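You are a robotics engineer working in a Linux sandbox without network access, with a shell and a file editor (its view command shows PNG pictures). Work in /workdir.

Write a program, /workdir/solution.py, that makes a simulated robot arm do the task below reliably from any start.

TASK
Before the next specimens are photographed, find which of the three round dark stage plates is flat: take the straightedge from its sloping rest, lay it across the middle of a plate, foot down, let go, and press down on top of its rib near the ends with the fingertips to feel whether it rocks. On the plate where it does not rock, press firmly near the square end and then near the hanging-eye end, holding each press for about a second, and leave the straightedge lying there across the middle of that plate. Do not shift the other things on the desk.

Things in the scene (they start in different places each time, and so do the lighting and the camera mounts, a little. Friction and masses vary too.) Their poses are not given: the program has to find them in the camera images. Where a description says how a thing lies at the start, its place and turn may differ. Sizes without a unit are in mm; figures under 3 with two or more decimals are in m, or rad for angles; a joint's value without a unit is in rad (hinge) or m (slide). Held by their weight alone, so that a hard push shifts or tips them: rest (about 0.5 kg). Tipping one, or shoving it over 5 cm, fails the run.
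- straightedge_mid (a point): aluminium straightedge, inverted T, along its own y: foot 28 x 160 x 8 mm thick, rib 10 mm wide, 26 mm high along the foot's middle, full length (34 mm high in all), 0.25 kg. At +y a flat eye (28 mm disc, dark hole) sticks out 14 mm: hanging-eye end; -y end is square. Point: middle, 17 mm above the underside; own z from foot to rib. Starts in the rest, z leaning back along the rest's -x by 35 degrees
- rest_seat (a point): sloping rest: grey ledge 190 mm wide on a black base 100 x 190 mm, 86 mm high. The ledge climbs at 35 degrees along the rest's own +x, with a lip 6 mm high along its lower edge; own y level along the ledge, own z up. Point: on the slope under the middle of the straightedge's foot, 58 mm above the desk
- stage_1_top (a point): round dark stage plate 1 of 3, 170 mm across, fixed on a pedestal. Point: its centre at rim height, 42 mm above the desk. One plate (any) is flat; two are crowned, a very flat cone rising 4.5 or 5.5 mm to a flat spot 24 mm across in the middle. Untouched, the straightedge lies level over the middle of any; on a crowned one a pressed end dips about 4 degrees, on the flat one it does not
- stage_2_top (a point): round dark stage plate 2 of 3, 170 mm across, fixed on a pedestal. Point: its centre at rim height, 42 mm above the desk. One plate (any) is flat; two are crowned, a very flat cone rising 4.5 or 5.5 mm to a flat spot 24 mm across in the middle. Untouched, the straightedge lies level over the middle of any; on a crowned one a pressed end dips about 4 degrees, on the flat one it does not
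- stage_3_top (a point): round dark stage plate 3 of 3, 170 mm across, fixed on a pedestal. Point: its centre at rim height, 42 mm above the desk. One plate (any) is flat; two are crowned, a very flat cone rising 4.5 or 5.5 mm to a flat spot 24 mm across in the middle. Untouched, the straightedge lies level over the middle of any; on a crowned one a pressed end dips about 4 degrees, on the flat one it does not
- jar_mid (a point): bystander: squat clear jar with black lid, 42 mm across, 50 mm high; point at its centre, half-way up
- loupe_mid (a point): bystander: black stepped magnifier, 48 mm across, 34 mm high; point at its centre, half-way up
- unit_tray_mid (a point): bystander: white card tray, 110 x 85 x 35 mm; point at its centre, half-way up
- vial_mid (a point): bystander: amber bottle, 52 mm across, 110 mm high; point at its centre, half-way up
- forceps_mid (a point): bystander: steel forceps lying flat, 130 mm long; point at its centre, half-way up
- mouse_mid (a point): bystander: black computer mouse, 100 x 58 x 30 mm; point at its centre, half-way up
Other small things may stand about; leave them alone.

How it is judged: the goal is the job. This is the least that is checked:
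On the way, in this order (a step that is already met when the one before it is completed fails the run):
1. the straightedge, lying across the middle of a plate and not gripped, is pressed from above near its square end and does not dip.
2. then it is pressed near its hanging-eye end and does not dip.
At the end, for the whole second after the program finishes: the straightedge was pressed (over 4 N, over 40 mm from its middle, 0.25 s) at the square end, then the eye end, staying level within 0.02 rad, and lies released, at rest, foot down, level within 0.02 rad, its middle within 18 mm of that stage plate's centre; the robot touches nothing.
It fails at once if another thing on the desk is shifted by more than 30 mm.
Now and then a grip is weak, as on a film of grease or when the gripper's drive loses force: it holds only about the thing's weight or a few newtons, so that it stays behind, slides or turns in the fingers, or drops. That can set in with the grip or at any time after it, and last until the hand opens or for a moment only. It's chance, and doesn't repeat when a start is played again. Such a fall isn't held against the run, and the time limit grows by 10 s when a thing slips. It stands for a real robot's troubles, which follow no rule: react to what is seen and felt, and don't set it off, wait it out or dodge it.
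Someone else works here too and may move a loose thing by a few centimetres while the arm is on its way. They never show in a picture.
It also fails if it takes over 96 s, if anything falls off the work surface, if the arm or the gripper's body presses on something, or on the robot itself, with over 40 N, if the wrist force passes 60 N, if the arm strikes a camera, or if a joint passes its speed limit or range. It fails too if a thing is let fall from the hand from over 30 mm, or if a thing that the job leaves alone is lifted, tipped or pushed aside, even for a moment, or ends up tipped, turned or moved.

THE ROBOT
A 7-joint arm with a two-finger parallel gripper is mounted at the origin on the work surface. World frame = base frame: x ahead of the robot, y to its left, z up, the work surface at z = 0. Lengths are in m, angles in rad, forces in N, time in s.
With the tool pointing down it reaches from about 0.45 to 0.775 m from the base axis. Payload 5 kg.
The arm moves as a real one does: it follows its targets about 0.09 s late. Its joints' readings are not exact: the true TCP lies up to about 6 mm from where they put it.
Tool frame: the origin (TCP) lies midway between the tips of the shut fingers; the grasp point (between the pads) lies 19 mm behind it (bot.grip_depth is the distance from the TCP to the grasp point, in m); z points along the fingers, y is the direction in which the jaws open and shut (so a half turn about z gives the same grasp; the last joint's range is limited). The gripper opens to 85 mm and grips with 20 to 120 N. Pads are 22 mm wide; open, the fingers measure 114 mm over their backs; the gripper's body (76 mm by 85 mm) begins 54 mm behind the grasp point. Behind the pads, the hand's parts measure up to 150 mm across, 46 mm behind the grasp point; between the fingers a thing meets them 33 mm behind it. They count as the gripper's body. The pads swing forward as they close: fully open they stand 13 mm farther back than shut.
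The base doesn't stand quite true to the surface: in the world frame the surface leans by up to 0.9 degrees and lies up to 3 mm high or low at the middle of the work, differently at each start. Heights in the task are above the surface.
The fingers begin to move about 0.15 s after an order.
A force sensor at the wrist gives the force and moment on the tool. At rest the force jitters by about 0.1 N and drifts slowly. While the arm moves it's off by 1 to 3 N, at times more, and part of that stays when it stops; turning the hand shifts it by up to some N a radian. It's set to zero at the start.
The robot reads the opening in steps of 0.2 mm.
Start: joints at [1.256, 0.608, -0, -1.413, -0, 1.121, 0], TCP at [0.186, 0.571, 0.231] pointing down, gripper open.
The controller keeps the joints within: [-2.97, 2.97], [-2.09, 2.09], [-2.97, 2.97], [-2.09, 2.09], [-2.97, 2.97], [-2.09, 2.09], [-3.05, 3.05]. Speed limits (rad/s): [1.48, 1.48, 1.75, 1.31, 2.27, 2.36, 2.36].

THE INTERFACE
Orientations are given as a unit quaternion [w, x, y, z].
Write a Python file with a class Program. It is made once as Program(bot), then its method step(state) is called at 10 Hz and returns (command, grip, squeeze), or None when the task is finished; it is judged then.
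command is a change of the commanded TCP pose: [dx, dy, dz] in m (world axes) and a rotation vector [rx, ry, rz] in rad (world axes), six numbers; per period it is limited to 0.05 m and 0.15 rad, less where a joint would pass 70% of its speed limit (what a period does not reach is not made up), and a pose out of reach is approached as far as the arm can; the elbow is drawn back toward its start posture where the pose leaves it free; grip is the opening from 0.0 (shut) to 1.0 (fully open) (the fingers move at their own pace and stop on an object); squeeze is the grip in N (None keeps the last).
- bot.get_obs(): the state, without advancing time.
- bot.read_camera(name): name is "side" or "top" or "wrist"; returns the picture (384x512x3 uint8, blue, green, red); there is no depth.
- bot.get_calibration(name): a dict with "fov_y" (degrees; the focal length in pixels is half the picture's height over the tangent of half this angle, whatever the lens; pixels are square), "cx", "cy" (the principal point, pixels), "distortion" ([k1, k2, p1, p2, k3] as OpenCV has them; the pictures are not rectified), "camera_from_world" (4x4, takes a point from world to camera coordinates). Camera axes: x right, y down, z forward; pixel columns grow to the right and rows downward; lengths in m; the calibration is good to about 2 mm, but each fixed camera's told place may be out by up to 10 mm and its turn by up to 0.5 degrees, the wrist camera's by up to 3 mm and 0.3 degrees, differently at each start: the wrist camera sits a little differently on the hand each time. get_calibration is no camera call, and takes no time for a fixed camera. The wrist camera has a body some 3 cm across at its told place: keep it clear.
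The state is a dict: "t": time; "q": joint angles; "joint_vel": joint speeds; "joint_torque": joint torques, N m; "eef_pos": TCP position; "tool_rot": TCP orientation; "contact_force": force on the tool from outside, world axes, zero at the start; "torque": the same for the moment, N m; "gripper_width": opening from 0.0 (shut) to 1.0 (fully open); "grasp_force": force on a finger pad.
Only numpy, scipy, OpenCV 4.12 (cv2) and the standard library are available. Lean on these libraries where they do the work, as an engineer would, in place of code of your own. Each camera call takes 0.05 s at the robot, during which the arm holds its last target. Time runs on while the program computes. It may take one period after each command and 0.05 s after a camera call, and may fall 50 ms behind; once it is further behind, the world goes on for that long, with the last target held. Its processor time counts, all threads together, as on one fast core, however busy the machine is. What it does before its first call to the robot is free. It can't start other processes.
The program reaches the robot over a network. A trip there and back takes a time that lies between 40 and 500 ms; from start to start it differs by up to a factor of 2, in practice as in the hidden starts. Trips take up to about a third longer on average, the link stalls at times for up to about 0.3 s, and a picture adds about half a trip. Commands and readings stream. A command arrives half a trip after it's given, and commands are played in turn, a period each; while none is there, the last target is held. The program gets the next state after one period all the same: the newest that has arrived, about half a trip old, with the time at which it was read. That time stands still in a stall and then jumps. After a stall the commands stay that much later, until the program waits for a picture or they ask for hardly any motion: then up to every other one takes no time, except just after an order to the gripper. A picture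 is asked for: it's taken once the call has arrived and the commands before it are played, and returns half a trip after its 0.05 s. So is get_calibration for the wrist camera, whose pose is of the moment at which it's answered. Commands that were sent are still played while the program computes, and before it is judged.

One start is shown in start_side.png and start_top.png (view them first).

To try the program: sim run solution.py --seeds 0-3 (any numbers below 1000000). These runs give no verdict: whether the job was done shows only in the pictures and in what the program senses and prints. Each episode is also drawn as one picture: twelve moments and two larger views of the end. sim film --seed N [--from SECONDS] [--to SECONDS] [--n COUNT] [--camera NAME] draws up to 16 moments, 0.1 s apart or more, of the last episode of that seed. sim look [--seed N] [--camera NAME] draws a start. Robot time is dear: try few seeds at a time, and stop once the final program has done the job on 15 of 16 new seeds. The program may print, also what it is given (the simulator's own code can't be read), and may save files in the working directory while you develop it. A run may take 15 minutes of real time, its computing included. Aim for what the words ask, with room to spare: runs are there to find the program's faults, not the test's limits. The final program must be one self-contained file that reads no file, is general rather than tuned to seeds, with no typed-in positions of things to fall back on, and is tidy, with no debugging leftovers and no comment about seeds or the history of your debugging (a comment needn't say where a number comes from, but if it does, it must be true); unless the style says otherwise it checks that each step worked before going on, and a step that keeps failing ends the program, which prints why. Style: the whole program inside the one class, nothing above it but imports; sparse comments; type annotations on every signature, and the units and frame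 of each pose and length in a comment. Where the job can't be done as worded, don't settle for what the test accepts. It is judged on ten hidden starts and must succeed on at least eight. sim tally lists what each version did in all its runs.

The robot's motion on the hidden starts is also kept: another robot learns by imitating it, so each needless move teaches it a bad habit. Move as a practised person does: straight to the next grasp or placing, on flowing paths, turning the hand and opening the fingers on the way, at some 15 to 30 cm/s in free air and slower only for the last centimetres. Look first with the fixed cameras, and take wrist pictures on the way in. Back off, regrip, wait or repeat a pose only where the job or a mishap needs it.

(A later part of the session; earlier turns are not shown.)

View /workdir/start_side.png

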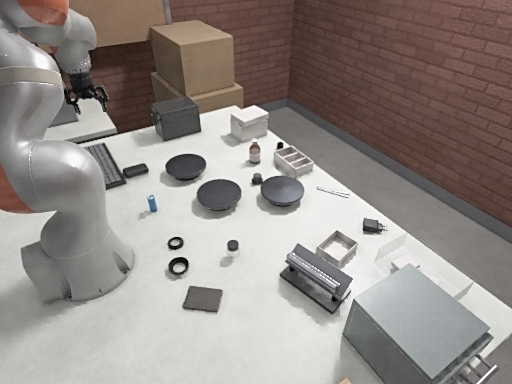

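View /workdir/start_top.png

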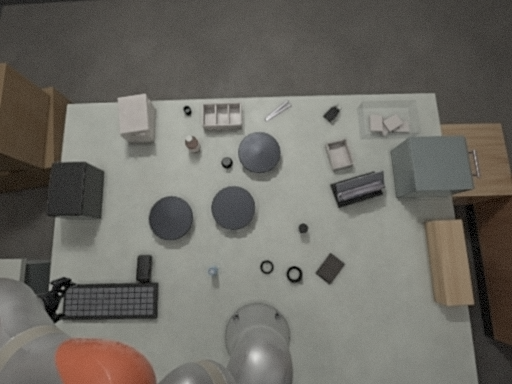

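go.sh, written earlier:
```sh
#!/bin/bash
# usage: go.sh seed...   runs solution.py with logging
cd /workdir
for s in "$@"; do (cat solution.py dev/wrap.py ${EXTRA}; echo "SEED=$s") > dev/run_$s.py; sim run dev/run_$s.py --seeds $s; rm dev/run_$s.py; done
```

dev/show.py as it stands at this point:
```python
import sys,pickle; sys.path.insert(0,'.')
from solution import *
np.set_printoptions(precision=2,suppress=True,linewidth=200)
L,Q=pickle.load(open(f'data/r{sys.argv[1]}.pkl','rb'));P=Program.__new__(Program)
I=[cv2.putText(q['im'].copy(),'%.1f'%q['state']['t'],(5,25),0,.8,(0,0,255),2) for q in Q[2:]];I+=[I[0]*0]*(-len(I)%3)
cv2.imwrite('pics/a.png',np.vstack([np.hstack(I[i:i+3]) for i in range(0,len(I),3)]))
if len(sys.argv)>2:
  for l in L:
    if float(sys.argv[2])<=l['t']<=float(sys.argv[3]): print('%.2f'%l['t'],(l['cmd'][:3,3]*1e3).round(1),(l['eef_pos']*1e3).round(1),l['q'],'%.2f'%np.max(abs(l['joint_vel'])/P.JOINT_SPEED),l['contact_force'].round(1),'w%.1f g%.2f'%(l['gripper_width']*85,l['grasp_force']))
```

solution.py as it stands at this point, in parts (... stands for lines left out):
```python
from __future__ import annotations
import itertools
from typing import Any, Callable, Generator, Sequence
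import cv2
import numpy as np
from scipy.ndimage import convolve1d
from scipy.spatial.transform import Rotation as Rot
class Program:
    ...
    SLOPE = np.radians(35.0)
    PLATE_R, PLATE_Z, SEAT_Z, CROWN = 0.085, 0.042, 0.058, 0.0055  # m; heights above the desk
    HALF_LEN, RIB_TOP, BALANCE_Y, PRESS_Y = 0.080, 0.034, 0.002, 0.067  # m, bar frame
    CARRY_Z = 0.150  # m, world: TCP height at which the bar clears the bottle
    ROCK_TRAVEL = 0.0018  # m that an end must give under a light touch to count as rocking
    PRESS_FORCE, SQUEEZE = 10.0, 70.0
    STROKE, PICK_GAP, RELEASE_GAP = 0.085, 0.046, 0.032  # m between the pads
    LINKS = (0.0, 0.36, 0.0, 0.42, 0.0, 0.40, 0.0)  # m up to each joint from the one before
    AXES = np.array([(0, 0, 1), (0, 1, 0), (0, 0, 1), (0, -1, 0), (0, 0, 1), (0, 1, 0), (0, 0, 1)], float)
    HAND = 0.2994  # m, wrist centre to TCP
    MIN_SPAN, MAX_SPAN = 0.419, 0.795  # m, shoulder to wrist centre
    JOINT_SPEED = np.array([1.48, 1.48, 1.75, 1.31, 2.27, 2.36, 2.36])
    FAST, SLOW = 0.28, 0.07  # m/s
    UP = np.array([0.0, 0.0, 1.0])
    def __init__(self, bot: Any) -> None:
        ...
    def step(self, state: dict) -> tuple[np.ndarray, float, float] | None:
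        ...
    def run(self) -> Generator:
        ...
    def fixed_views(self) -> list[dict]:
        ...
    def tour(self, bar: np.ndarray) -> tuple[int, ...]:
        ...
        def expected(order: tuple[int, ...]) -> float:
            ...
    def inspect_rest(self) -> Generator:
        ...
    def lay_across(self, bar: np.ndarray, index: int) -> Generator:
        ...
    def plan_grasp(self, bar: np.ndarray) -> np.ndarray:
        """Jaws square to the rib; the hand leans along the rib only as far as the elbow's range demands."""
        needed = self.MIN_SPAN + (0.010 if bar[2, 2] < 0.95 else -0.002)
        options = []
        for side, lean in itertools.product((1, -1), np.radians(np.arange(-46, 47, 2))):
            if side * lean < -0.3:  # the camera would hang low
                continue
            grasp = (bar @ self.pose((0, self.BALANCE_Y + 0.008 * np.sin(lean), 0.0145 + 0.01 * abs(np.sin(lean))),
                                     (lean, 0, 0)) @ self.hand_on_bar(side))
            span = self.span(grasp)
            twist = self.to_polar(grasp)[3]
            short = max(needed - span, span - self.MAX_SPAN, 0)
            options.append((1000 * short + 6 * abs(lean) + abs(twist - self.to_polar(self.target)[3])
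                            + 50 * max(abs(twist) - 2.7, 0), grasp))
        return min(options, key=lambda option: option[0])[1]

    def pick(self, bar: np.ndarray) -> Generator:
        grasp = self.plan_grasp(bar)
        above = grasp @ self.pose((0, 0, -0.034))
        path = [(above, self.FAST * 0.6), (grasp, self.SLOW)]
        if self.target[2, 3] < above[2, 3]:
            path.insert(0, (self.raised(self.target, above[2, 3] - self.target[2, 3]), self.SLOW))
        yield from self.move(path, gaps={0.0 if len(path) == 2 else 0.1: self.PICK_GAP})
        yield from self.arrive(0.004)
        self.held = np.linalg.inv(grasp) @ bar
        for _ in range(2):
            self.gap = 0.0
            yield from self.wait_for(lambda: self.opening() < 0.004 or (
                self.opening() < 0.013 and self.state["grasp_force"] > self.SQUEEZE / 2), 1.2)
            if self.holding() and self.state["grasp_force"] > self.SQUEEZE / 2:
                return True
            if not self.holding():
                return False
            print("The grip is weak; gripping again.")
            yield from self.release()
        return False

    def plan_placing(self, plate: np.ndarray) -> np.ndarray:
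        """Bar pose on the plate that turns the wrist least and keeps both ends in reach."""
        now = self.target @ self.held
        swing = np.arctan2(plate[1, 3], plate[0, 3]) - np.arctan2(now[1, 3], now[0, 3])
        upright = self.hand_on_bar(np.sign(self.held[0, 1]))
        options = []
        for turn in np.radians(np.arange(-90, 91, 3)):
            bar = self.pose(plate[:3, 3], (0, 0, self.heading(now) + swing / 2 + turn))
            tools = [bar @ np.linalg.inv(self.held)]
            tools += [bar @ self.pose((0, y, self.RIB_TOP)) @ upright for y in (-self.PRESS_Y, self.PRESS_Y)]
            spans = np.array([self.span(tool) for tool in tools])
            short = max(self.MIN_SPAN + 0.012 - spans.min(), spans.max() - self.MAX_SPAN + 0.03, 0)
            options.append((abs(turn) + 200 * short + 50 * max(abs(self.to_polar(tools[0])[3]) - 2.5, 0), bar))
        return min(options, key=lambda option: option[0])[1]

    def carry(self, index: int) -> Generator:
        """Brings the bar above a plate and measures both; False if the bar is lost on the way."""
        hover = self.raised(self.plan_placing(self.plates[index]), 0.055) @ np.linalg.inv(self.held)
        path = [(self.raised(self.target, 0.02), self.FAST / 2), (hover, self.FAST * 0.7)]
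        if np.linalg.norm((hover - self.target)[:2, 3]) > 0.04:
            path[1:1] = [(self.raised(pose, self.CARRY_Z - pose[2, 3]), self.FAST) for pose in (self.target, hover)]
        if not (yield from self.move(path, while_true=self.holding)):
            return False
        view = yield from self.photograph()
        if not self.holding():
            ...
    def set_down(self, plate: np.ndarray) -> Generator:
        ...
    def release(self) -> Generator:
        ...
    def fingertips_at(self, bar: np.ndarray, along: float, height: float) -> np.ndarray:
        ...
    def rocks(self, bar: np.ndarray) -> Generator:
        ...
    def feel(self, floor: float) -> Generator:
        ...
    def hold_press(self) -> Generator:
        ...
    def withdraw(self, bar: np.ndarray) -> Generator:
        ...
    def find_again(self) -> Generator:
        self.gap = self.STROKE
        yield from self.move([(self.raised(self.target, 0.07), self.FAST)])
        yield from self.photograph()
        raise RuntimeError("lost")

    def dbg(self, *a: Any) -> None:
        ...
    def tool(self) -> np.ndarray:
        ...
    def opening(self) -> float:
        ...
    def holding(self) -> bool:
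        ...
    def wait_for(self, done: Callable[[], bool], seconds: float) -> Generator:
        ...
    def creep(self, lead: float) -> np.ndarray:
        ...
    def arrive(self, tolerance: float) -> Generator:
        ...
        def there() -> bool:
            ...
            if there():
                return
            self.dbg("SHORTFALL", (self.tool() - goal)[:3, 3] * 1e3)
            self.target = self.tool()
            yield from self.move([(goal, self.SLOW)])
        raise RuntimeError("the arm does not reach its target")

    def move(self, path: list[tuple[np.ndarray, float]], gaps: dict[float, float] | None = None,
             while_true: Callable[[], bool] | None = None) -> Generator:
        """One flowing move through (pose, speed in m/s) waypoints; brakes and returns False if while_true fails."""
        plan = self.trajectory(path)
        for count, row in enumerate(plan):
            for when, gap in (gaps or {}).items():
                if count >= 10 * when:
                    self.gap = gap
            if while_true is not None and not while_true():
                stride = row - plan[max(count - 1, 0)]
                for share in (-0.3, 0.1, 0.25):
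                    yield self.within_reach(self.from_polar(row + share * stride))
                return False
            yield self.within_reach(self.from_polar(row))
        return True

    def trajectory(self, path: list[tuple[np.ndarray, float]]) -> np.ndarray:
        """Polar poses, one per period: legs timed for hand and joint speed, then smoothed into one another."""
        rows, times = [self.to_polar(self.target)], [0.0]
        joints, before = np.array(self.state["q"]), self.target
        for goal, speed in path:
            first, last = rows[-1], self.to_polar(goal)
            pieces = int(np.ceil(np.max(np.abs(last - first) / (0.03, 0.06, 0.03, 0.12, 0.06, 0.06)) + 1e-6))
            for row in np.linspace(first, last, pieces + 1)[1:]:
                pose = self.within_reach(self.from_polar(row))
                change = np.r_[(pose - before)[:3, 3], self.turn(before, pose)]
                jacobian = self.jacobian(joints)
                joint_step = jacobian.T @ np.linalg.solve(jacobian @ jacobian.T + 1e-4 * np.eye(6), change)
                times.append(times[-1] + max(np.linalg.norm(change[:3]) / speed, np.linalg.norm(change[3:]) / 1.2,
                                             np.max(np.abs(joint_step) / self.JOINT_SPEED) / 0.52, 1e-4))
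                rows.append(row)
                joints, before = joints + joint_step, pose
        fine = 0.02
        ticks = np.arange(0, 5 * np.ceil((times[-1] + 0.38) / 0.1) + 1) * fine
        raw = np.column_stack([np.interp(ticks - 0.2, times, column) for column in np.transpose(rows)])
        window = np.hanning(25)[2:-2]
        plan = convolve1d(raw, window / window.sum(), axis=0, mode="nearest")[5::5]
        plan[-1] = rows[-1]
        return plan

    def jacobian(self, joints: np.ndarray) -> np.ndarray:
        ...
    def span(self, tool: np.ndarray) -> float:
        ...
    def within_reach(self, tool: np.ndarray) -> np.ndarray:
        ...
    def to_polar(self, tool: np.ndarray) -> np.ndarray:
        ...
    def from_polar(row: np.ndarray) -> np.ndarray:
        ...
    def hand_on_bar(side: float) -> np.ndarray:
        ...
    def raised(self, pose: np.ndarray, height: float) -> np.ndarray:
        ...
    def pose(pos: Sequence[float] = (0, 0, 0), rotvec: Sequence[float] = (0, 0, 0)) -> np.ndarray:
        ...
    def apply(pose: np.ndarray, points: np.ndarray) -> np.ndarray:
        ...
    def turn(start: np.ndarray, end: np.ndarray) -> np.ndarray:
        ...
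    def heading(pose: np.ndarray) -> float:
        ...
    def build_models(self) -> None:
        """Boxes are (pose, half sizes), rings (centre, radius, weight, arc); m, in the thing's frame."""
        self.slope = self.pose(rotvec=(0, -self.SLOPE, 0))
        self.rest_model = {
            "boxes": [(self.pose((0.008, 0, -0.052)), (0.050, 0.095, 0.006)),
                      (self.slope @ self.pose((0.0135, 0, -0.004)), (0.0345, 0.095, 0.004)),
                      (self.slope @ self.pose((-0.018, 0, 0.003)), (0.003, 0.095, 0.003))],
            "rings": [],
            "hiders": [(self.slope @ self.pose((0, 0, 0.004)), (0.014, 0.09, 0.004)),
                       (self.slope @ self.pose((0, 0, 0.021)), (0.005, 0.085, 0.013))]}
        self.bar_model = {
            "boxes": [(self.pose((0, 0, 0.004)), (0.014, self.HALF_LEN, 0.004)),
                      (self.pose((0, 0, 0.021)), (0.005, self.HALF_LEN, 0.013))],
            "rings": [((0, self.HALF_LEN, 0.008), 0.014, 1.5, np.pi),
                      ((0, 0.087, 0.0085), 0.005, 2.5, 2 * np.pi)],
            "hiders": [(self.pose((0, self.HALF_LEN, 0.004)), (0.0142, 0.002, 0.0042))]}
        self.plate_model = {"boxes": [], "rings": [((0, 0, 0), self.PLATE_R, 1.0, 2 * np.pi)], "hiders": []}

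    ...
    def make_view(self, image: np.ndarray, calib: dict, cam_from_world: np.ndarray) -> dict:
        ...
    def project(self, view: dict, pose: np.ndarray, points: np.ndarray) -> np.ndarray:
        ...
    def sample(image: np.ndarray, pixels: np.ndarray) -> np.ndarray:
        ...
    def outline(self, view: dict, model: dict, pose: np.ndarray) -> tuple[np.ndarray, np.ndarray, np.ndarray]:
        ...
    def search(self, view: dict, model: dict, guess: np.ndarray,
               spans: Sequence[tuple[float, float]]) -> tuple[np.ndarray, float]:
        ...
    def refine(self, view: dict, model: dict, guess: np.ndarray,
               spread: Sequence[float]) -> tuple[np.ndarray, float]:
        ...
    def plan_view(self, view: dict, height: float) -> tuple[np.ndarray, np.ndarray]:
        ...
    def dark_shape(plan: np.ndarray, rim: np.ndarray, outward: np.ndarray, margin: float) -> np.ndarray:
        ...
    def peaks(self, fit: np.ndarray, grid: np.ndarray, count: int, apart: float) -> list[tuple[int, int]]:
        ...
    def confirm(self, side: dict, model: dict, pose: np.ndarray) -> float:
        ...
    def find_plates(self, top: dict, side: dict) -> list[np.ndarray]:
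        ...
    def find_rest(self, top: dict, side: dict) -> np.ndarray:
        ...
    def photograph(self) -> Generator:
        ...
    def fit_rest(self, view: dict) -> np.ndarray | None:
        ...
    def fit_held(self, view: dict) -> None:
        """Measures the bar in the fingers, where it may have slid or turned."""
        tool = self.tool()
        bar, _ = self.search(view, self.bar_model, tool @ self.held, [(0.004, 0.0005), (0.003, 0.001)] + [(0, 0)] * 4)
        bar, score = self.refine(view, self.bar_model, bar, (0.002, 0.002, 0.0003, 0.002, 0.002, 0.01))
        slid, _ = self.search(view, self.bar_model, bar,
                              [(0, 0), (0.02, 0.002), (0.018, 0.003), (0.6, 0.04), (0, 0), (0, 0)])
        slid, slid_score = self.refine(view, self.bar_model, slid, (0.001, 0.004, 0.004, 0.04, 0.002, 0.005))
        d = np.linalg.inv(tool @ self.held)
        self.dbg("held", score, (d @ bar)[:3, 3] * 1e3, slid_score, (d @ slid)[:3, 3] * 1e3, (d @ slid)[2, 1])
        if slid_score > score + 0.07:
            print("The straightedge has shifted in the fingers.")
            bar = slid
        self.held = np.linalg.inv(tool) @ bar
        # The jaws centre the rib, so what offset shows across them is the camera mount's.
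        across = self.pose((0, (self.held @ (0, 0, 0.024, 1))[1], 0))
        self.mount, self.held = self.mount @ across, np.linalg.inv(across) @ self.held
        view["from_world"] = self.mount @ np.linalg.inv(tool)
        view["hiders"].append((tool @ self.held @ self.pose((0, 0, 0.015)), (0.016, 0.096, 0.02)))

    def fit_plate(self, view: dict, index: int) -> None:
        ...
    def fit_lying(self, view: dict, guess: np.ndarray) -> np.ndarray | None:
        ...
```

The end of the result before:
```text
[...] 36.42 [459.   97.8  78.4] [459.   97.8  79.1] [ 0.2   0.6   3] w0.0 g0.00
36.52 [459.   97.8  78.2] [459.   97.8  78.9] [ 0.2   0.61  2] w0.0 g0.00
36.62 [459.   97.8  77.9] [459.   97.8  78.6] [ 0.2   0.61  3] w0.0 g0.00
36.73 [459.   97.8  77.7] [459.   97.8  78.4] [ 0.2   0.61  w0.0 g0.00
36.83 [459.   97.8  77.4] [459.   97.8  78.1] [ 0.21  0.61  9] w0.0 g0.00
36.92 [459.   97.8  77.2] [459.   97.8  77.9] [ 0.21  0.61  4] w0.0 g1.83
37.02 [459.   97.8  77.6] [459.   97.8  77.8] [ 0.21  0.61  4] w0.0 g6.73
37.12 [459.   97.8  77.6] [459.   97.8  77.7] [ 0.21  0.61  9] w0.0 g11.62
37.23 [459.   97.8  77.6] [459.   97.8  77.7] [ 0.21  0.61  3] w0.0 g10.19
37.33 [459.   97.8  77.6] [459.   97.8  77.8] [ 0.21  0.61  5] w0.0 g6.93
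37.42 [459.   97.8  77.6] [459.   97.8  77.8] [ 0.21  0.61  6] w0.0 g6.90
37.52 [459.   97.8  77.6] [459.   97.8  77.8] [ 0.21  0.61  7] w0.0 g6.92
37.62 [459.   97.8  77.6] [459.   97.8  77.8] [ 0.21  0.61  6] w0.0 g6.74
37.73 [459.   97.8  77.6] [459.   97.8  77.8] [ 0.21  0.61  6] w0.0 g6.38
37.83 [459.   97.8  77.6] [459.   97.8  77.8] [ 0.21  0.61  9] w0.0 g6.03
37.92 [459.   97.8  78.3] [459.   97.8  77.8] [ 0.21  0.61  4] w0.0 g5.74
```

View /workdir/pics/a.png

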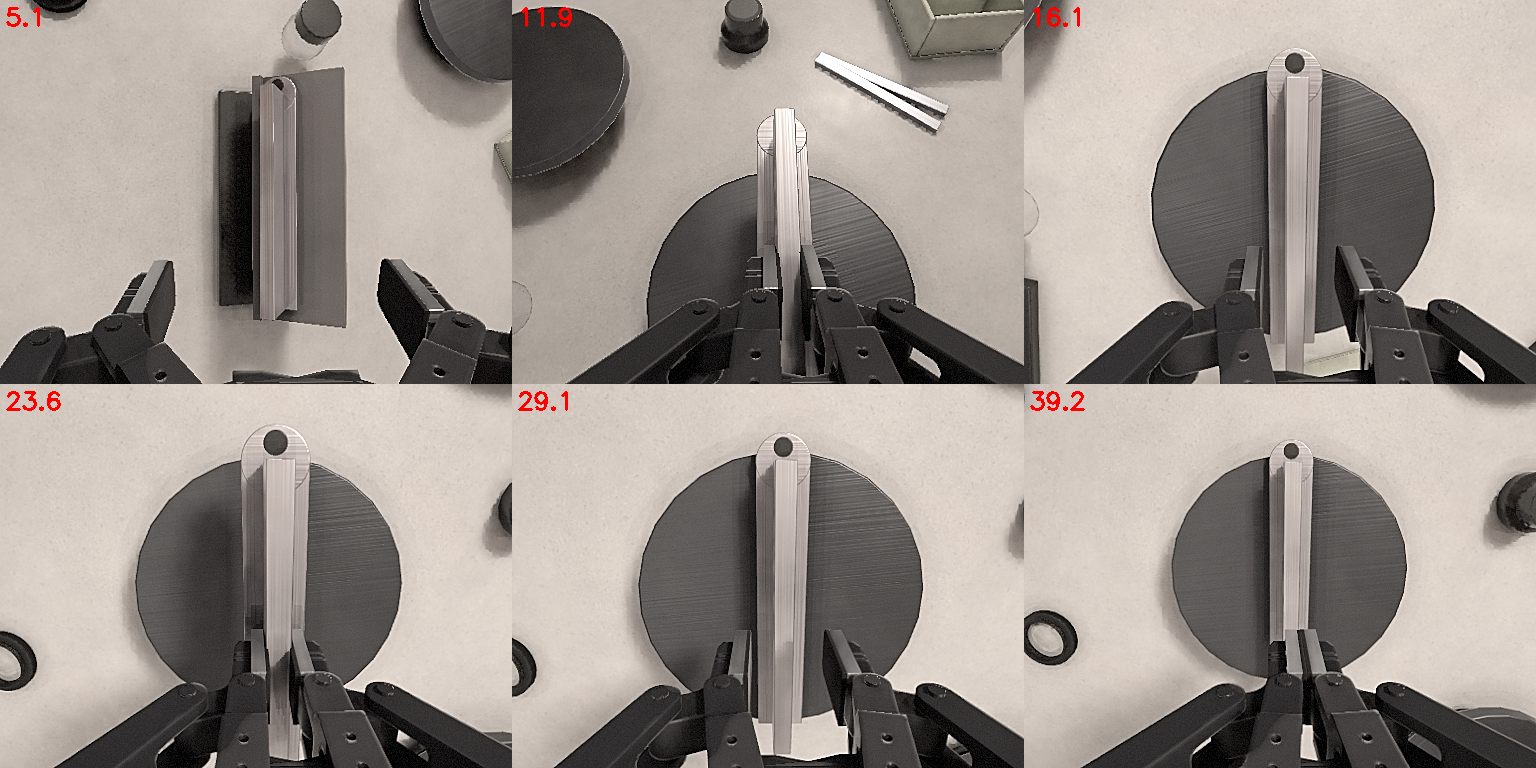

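```bash
cd /workdir; cat > dev/lib.py <<'E'
import sys,pickle,time; sys.path.insert(0,'.')
from solution import *
np.set_printoptions(precision=2,suppress=True,linewidth=200)
def draw(P,im,v,model,pose,sc,col=(0,0,255)):
    for u in P.project(v,pose,P.outline(v,model,pose)[0]): cv2.circle(im,tuple(np.rint((u+.5)*sc-.5).astype(int).tolist()),1,col,-1)
def replay(q):
    P=Program.__new__(Program);P.build_models();P.dbg=lambda *a:print(*[round(float(x),3) if isinstance(x,float) else x for x in a])
    P.state=q['state'];P.target=P.tool();P.held=q['held'].copy();P.rest=q['rest'];P.plates=list(q['plates']);P.mount=q['mount'].copy();P.wrist_calib=q['c'];P.rib_bias=None
    class B:
        def read_camera(s,n): return q['im']
        def get_obs(s): return q['state']
    P.bot=B();g=P.photograph()
    try:
        while 1: next(g)
    except StopIteration as e: return P,e.value
def pics(s): return pickle.load(open(f'data/r{s}.pkl','rb'))[1][2:]
E
cat > dev/t3.py <<'E'
exec(open('dev/lib.py').read())
T=[]
for s in (1,29):
  for q in pics(s):
    P,v=replay(q)
    if not P.holding(): continue
    im=cv2.resize(q['im'],None,fx=3,fy=3,interpolation=2);h=list(v['hiders']);P.fit_held(v);v['hiders']=h
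    draw(P,im,v,P.bar_model,P.tool()@P.held,3);T.append(im[60:1152,690:990])
cv2.imwrite('pics/a.png',np.hstack(T))
E
python3 dev/t3.py
```

View /workdir/pics/a.png

```text
held 0.563 [ 1.73 -0.46 -0.07] 0.607 [ 1.54 -1.19 -4.83] -0.018
held 0.558 [-1.18  0.65 -0.01] 0.375 [ -1.06  20.47 -13.94] -0.201
held 0.616 [-0.22  0.64 -0.02] 0.651 [-0.05  0.17 -7.34] -0.014
held 0.612 [ 0.98 -1.21 -0.01] 0.674 [ 1.03  6.34 -6.52] -0.069
held 0.688 [-0.46  1.45 -0.03] 0.674 [-0.35  1.33  1.68] -0.039
```

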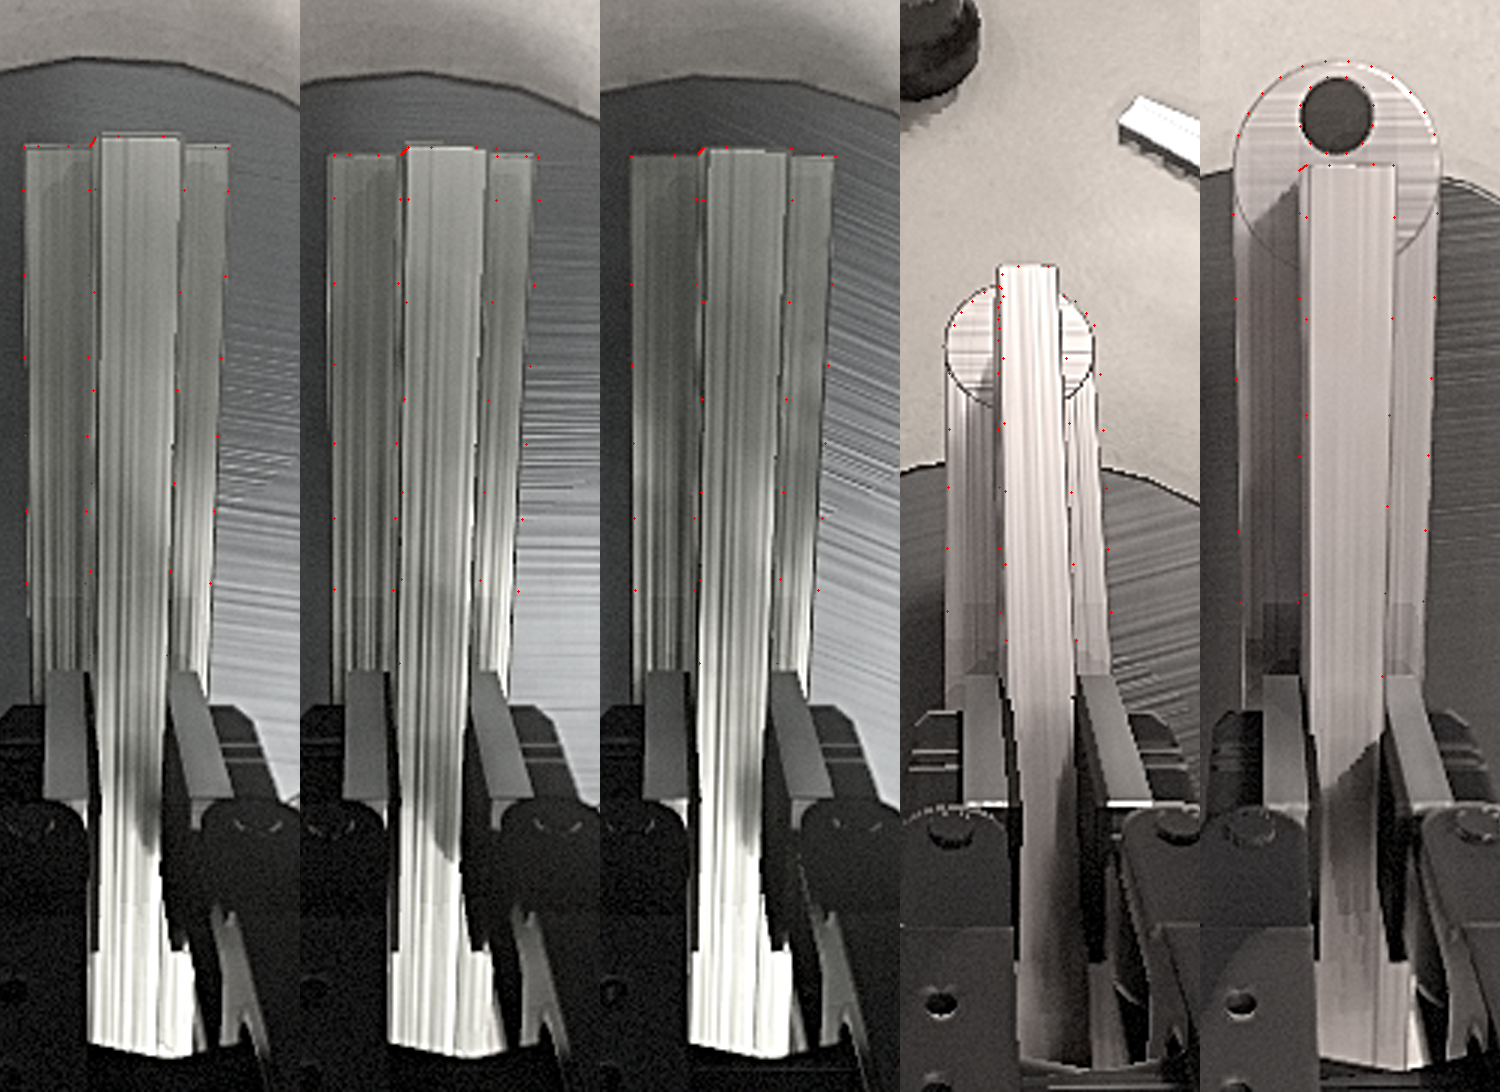

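```bash
cd /workdir; cat > dev/t4.py <<'E'
exec(open('dev/lib.py').read())
V=[]
for s in (1,29):
  for q in pics(s):
    P,v=replay(q);P.dbg=lambda *a:0
    if P.holding(): V.append((P,v,P.tool()@P.held))
for fw in(.014,.0137,.0134,.0131):
  for rw in(.005,.0047,.0044):
    o=[];z=[]
    for P,v,g in V:
        P.bar_model['boxes']=[(P.pose((0,0,.004)),(fw,.08,.004)),(P.pose((0,0,.021)),(rw,.08,.013))]
        b,_=P.search(v,P.bar_model,g,[(.003,.0003),(.003,.001),(0,0),(0,0),(0,0),(.015,.005)]);b,s=P.refine(v,P.bar_model,b,(.002,.002,.0003,.002,.01,.01));o.append(s)
        c,s=P.refine(v,P.bar_model,b,(.002,.004,.01,.003,.01,.01));z.append((np.linalg.inv(g)@c)[2,3]*1e3)
    print(fw,rw,np.array(o),round(np.mean(o),3),np.array(z))
E
python3 dev/t4.py
```

```text
0.014 0.005 [0.56 0.56 0.62 0.64 0.69] 0.615 [-3.89 -0.4  -1.12 -3.71 -0.95]
0.014 0.0047 [0.62 0.58 0.64 0.64 0.71] 0.637 [-4.56 -0.73 -2.37 -5.71 -0.06]
0.014 0.0044 [0.61 0.59 0.66 0.67 0.69] 0.643 [-3.01 -4.81 -2.68 -2.48  0.41]
0.0137 0.005 [0.57 0.56 0.66 0.64 0.69] 0.624 [-1.7   1.55 -2.89 -1.83  0.55]
0.0137 0.0047 [0.62 0.55 0.64 0.67 0.7 ] 0.639 [-0.51 -3.46 -3.71 -2.1   1.42]
0.0137 0.0044 [0.67 0.64 0.69 0.65 0.68] 0.664 [-1.47 -2.95 -2.53 -0.72  2.05]
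0.0134 0.005 [0.56 0.53 0.66 0.61 0.66] 0.606 [ 0.68 -6.3  -0.57 -0.32 -0.66]
0.0134 0.0047 [0.61 0.57 0.68 0.62 0.68] 0.633 [ 1.46 -1.06 -0.38 -0.02  0.56]
0.0134 0.0044 [0.67 0.64 0.72 0.67 0.66] 0.672 [ 0.79 -1.12 -0.05  1.04  1.21]
0.0131 0.005 [0.56 0.58 0.65 0.62 0.65] 0.612 [-2.86 -3.66  1.48  1.08 -0.37]
0.0131 0.0047 [0.58 0.56 0.68 0.64 0.67] 0.624 [-2.26 -2.69  1.93 -0.86  0.02]
0.0131 0.0044 [0.61 0.61 0.7  0.67 0.65] 0.646 [3.66 0.75 2.51 3.04 0.43]
```

```bash
cd /workdir; python3 - <<'E'
s=open('solution.py').read()
def rep(a,b):
    global s
    assert s.count(a)==1,a
    s=s.replace(a,b)
rep("(0.014, self.HALF_LEN, 0.004)","(0.0135, self.HALF_LEN, 0.004)")
rep("(0.005, self.HALF_LEN, 0.013)","(0.0045, self.HALF_LEN, 0.013)")
a=s.index("        options = []\n        for side, lean in");b=s.index("    def pick(")
s=s[:a]+'''        options = []
        for side, way in itertools.product((1, -1), repeat=2):
            leans = way * np.radians(np.arange(0, 47, 2))
            grasps = [bar @ self.pose((0, self.BALANCE_Y + 0.008 * np.sin(lean), 0.0145 + 0.01 * abs(np.sin(lean))),
                                      (lean, 0, 0)) @ self.hand_on_bar(side) for lean in leans]
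            spans = np.array([self.span(grasp) for grasp in grasps])
            costs = 500 * np.maximum(np.maximum(needed - spans, spans - self.MAX_SPAN), 0) + 4 * np.abs(leans)
            best = costs.argmin()
            low_camera = side * leans[best] < -0.3
            options.append((costs[best] + low_camera, grasps[best], side))
        cheapest = min(option[0] for option in options)
        ranked = []
        for side in (1, -1):
            cost, grasp, _ = min((option for option in options if option[2] == side), key=lambda option: option[0])
            if cost < cheapest + 3:
                _, times, joints = self.rehearse([(grasp, self.FAST)], coarse=3)
                cost += times[-1] + 0.3 * abs(joints[6] - self.state["q"][6]) + 10 * max(abs(joints[6]) - 2.6, 0)
                ranked.append((cost, grasp))
        return min(ranked, key=lambda option: option[0])[1]

'''+s[b:]
rep('''    def trajectory(self, path: list[tuple[np.ndarray, float]]) -> np.ndarray:
        """Polar poses, one per period: legs timed for hand and joint speed, then smoothed into one another."""
''','''    def rehearse(self, path: list[tuple[np.ndarray, float]], coarse: float = 1) -> tuple[list, list, np.ndarray]:
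        """Polar poses along a path, the times that hand and joint speeds allow, and the joints at its end."""
''')
rep("(0.03, 0.06, 0.03, 0.12, 0.06, 0.06)) + 1e-6))","(0.03, 0.06, 0.03, 0.12, 0.06, 0.06)) / coarse + 1e-6))")
rep('''        fine = 0.02
''','''        return rows, times, joints

    def trajectory(self, path: list[tuple[np.ndarray, float]]) -> np.ndarray:
        """Polar poses, one per period, smoothed so that the legs flow into one another."""
        rows, times, _ = self.rehearse(path)
        fine = 0.02
''')
rep("gaps={0.0 if len(path) == 2 else 0.1: self.PICK_GAP}","gap=self.PICK_GAP")
rep("gaps: dict[float, float] | None = None","gap: float | None = None")
rep('''            for when, gap in (gaps or {}).items():
                if count >= 10 * when:
                    self.gap = gap
''','''            if gap is not None and count == 1:
                self.gap = gap
''')
rep("[3]) - 2.5, 0), bar))","[3]) - 2.3, 0), bar))")
rep("score + 0.07","score + 0.08")
rep('''        yield from self.move([(self.raised(self.target, 0.07), self.FAST)])
''','''        yield from self.move([(self.from_polar(self.to_polar(self.raised(self.target, 0.22 - self.target[2, 3])) * (1, 1, 1, 1, 0, 0)), self.FAST)])
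        self.fixed_views()
''')
open('solution.py','w').write(s)
E
(dev/go.sh 10 8 > /tmp/a.txt & dev/go.sh 0 25 > /tmp/b.txt & dev/go.sh 35 16 > /tmp/c.txt; wait); cat /tmp/[abc].txt
```

```text
seed 10: ran (44.18 s, 0.77 s of it while the program computed)
  peaks (forces smoothed over 0.04 s; joint_speed as a share of its limit): {'wrist_N': 37.44, 'joint_speed': 0.55}
  printed:
      0.0 plates [0.77 0.76 0.76 0.35 0.32 0.27 0.24]
      0.0 rest [0.63 0.29 0.26 0.28 0.45 0.25 0.36] [ 0.4  -0.26  0.06] -0.445
      4.7 fit_rest 0.753 [ 4.04 -5.05  1.74] -0.01
      4.7   bar 0.737 [ 0.98 -1.72  0.09]
      4.7   bar 0.576 [ 1.05 -1.86  0.14]
      9.7 held 0.572 [1.69 2.66 0.07] 0.727 [ 1.84 -2.06  7.33] 0.026
    The straightedge has shifted in the fingers.
      9.7 plate 0.821 [ 6.14 -1.77  3.22]
     19.7 touch 10.061 0.022
     21.4 lying 0.757 [-0.49  0.03 -0.  ]
     26.1 feel -0.067 7.178 2.272
    The plate at [ 0.59 -0.25] rocks.
     30.5 held 0.628 [-0.12  1.04 -0.05] 0.662 [-0.53  1.01 -3.82] 0.002
     30.5 plate 0.878 [ 1.99 -2.37  3.22]
     32.9 touch 4.802 10.552
     34.3 lying 0.756 [-0.46 -0.19 -0.  ]
     37.0 feel -0.067 3.811 0.112
     40.7 feel 0.067 2.42 0.131
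     42.9 lying 0.845 [-0.2  -0.25  0.  ]
    The plate at [0.5  0.03] is flat; the straightedge lies on it.
seed 10 drawn, picture: /workdir/pics/film_43_10.png
1 run
seed 8: ran (24.64 s, 1.0 s of it while the program computed)
  peaks (forces smoothed over 0.04 s; joint_speed as a share of its limit): {'wrist_N': 23.91, 'joint_speed': 0.54}
  printed:
      0.1 plates [0.87 0.86 0.86 0.35 0.27 0.26 0.1 ]
      0.1 rest [0.66 0.2  0.32 0.25 0.22 0.2  0.25] [0.42 0.25 0.06] 0.107
      3.0 fit_rest 0.739 [-0.89  2.99  1.75] -0.008
      3.0   bar 0.757 [-0.33  1.12  0.1 ]
      3.0   bar 0.669 [-0.51 17.02  0.08]
      8.2 held 0.675 [-0.4  -0.01  0.21] 0.722 [-0.58  0.86  3.79] -0.008
      8.2 plate 0.867 [-1.94  3.72  2.87]
     12.1 touch -0.19 4.076
     13.8 lying 0.737 [-0.15  0.44  0.01]
     16.9 feel -0.067 4.633 0.0
     21.1 feel 0.067 3.34 0.121
     23.3 lying 0.764 [ 0.08 -0.14  0.  ]
    The plate at [ 0.46 -0.05] is flat; the straightedge lies on it.
seed 8 drawn, picture: /workdir/pics/film_46_8.png
1 run
seed 0: ran (23.07 s, 0.72 s of it while the program computed)
  peaks (forces smoothed over 0.04 s; joint_speed as a share of its limit): {'wrist_N': 20.71, 'joint_speed': 0.54}
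  printed:
      0.0 plates [0.82 0.82 0.81 0.38 0.32 0.29 0.27]
      0.0 rest [0.74 0.26 0.38 0.4  0.29 0.19 0.33] [0.67 0.19 0.06] -0.778
      3.4 fit_rest 0.667 [-5.97 -3.32  5.62] 0.013
      3.4   bar 0.745 [-0.03  1.94  0.07]
      3.4   bar 0.665 [ 0.07 14.81  0.09]
      7.6 held 0.55 [2.03 0.28 0.04] 0.64 [1.24 0.37 2.87] 0.034
    The straightedge has shifted in the fingers.
      7.6 plate 0.857 [-5.98 -0.41  5.75]
     10.5 touch 2.84 2.831
     11.8 lying 0.669 [-0.25 -0.16  0.01]
     16.1 feel -0.067 8.496 0.0
     19.5 feel 0.067 1.81 0.0
     21.7 lying 0.685 [-0.31 -0.14  0.  ]
    The plate at [ 0.49 -0.  ] is flat; the straightedge lies on it.
seed 0 drawn, picture: /workdir/pics/film_41_0.png
1 run
seed 25: ran (23.77 s, 0.78 s of it while the program computed)
  peaks (forces smoothed over 0.04 s; joint_speed as a share of its limit): {'wrist_N': 38.2, 'joint_speed': 0.53}
  printed:
      0.0 plates [0.78 0.73 0.48 0.38 0.3  0.3  0.28]
      0.0 rest [0.69 0.18 0.33 0.68 0.3  0.43 0.52] [0.47 0.21 0.06] -0.07
      2.9 fit_rest 0.729 [ 7.7   3.75 -0.32] -0.029
      2.9   bar 0.705 [-0.13 -2.48  0.09]
      2.9   bar 0.552 [-0.06 14.27  0.1 ]
      7.9 held 0.641 [-1.64 -0.49  0.06] 0.691 [-1.78 -0.42  6.97] -0.051
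      7.9 plate 0.882 [ 8.07 -2.09  3.9 ]
     11.9 touch -0.619 3.588
     13.5 lying 0.74 [ 0.32  0.44 -0.  ]
     16.1 feel -0.067 3.703 0.0
     20.3 feel 0.067 3.943 0.0
     22.4 lying 0.765 [-0.45  0.03 -0.  ]
    The plate at [ 0.43 -0.05] is flat; the straightedge lies on it.
seed 25 drawn, picture: /workdir/pics/film_44_25.png
1 run
seed 35: ran (19.94 s, 0.62 s of it while the program computed)
  peaks (forces smoothed over 0.04 s; joint_speed as a share of its limit): {'wrist_N': 34.17, 'joint_speed': 0.55}
  printed:
      0.0 plates [0.82 0.82 0.82 0.32 0.28 0.28 0.21]
      0.0 rest [0.31 0.2  0.33 0.63 0.45 0.33 0.14] [0.66 0.25 0.06] 0.452
      3.5 fit_rest 0.766 [-3.48 -0.02  0.15] 0.004
      3.5   bar 0.822 [ 0.8  -3.31  0.14]
      3.5   bar 0.588 [0.78 6.88 0.14]
      8.0 held 0.688 [-1.55 -0.59  0.04] 0.677 [-1.29 -0.58  2.52] -0.008
      8.0 plate 0.907 [-2.04  0.83  0.94]
     10.6 touch 3.981 21.369
     11.8 lying 0.73 [ 0.51 -3.39  0.01]
     14.4 feel -0.067 1.019 2.358
    The plate at [0.43 0.03] rocks.
    The straightedge is not where it should be; looking for it.
    Stopped: lost
seed 35 drawn, picture: /workdir/pics/film_42_35.png
1 run
seed 16: ran (25.68 s, 0.51 s of it while the program computed)
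  peaks (forces smoothed over 0.04 s; joint_speed as a share of its limit): {'wrist_N': 16.24, 'joint_speed': 0.52}
  printed:
      0.0 plates [0.87 0.87 0.83 0.29 0.24 0.2  0.16]
      0.0 rest [0.73 0.46 0.33 0.29 0.25 0.21 0.15] [ 0.43 -0.29  0.06] 0.386
      5.0 fit_rest 0.73 [5.74 8.57 8.65] -0.002
      5.0   bar 0.613 [ 0.51  2.37 -0.  ]
      5.0   bar 0.404 [ 0.52 13.64  0.01]
      9.6 held 0.705 [-0.08 -1.24  0.04] 0.679 [-0.   -1.34  1.6 ] -0.011
      9.6 plate 0.885 [6.08 5.48 7.47]
     13.0 touch 0.745 7.237
     14.2 lying 0.76 [-0.24  0.49  0.01]
     17.4 feel -0.067 5.435 0.0
     22.2 feel 0.067 4.368 0.084
     24.4 lying 0.727 [-0.33 -4.59  0.  ]
    The plate at [ 0.61 -0.14] is flat; the straightedge lies on it.
seed 16 drawn, picture: /workdir/pics/film_45_16.png
1 run
```

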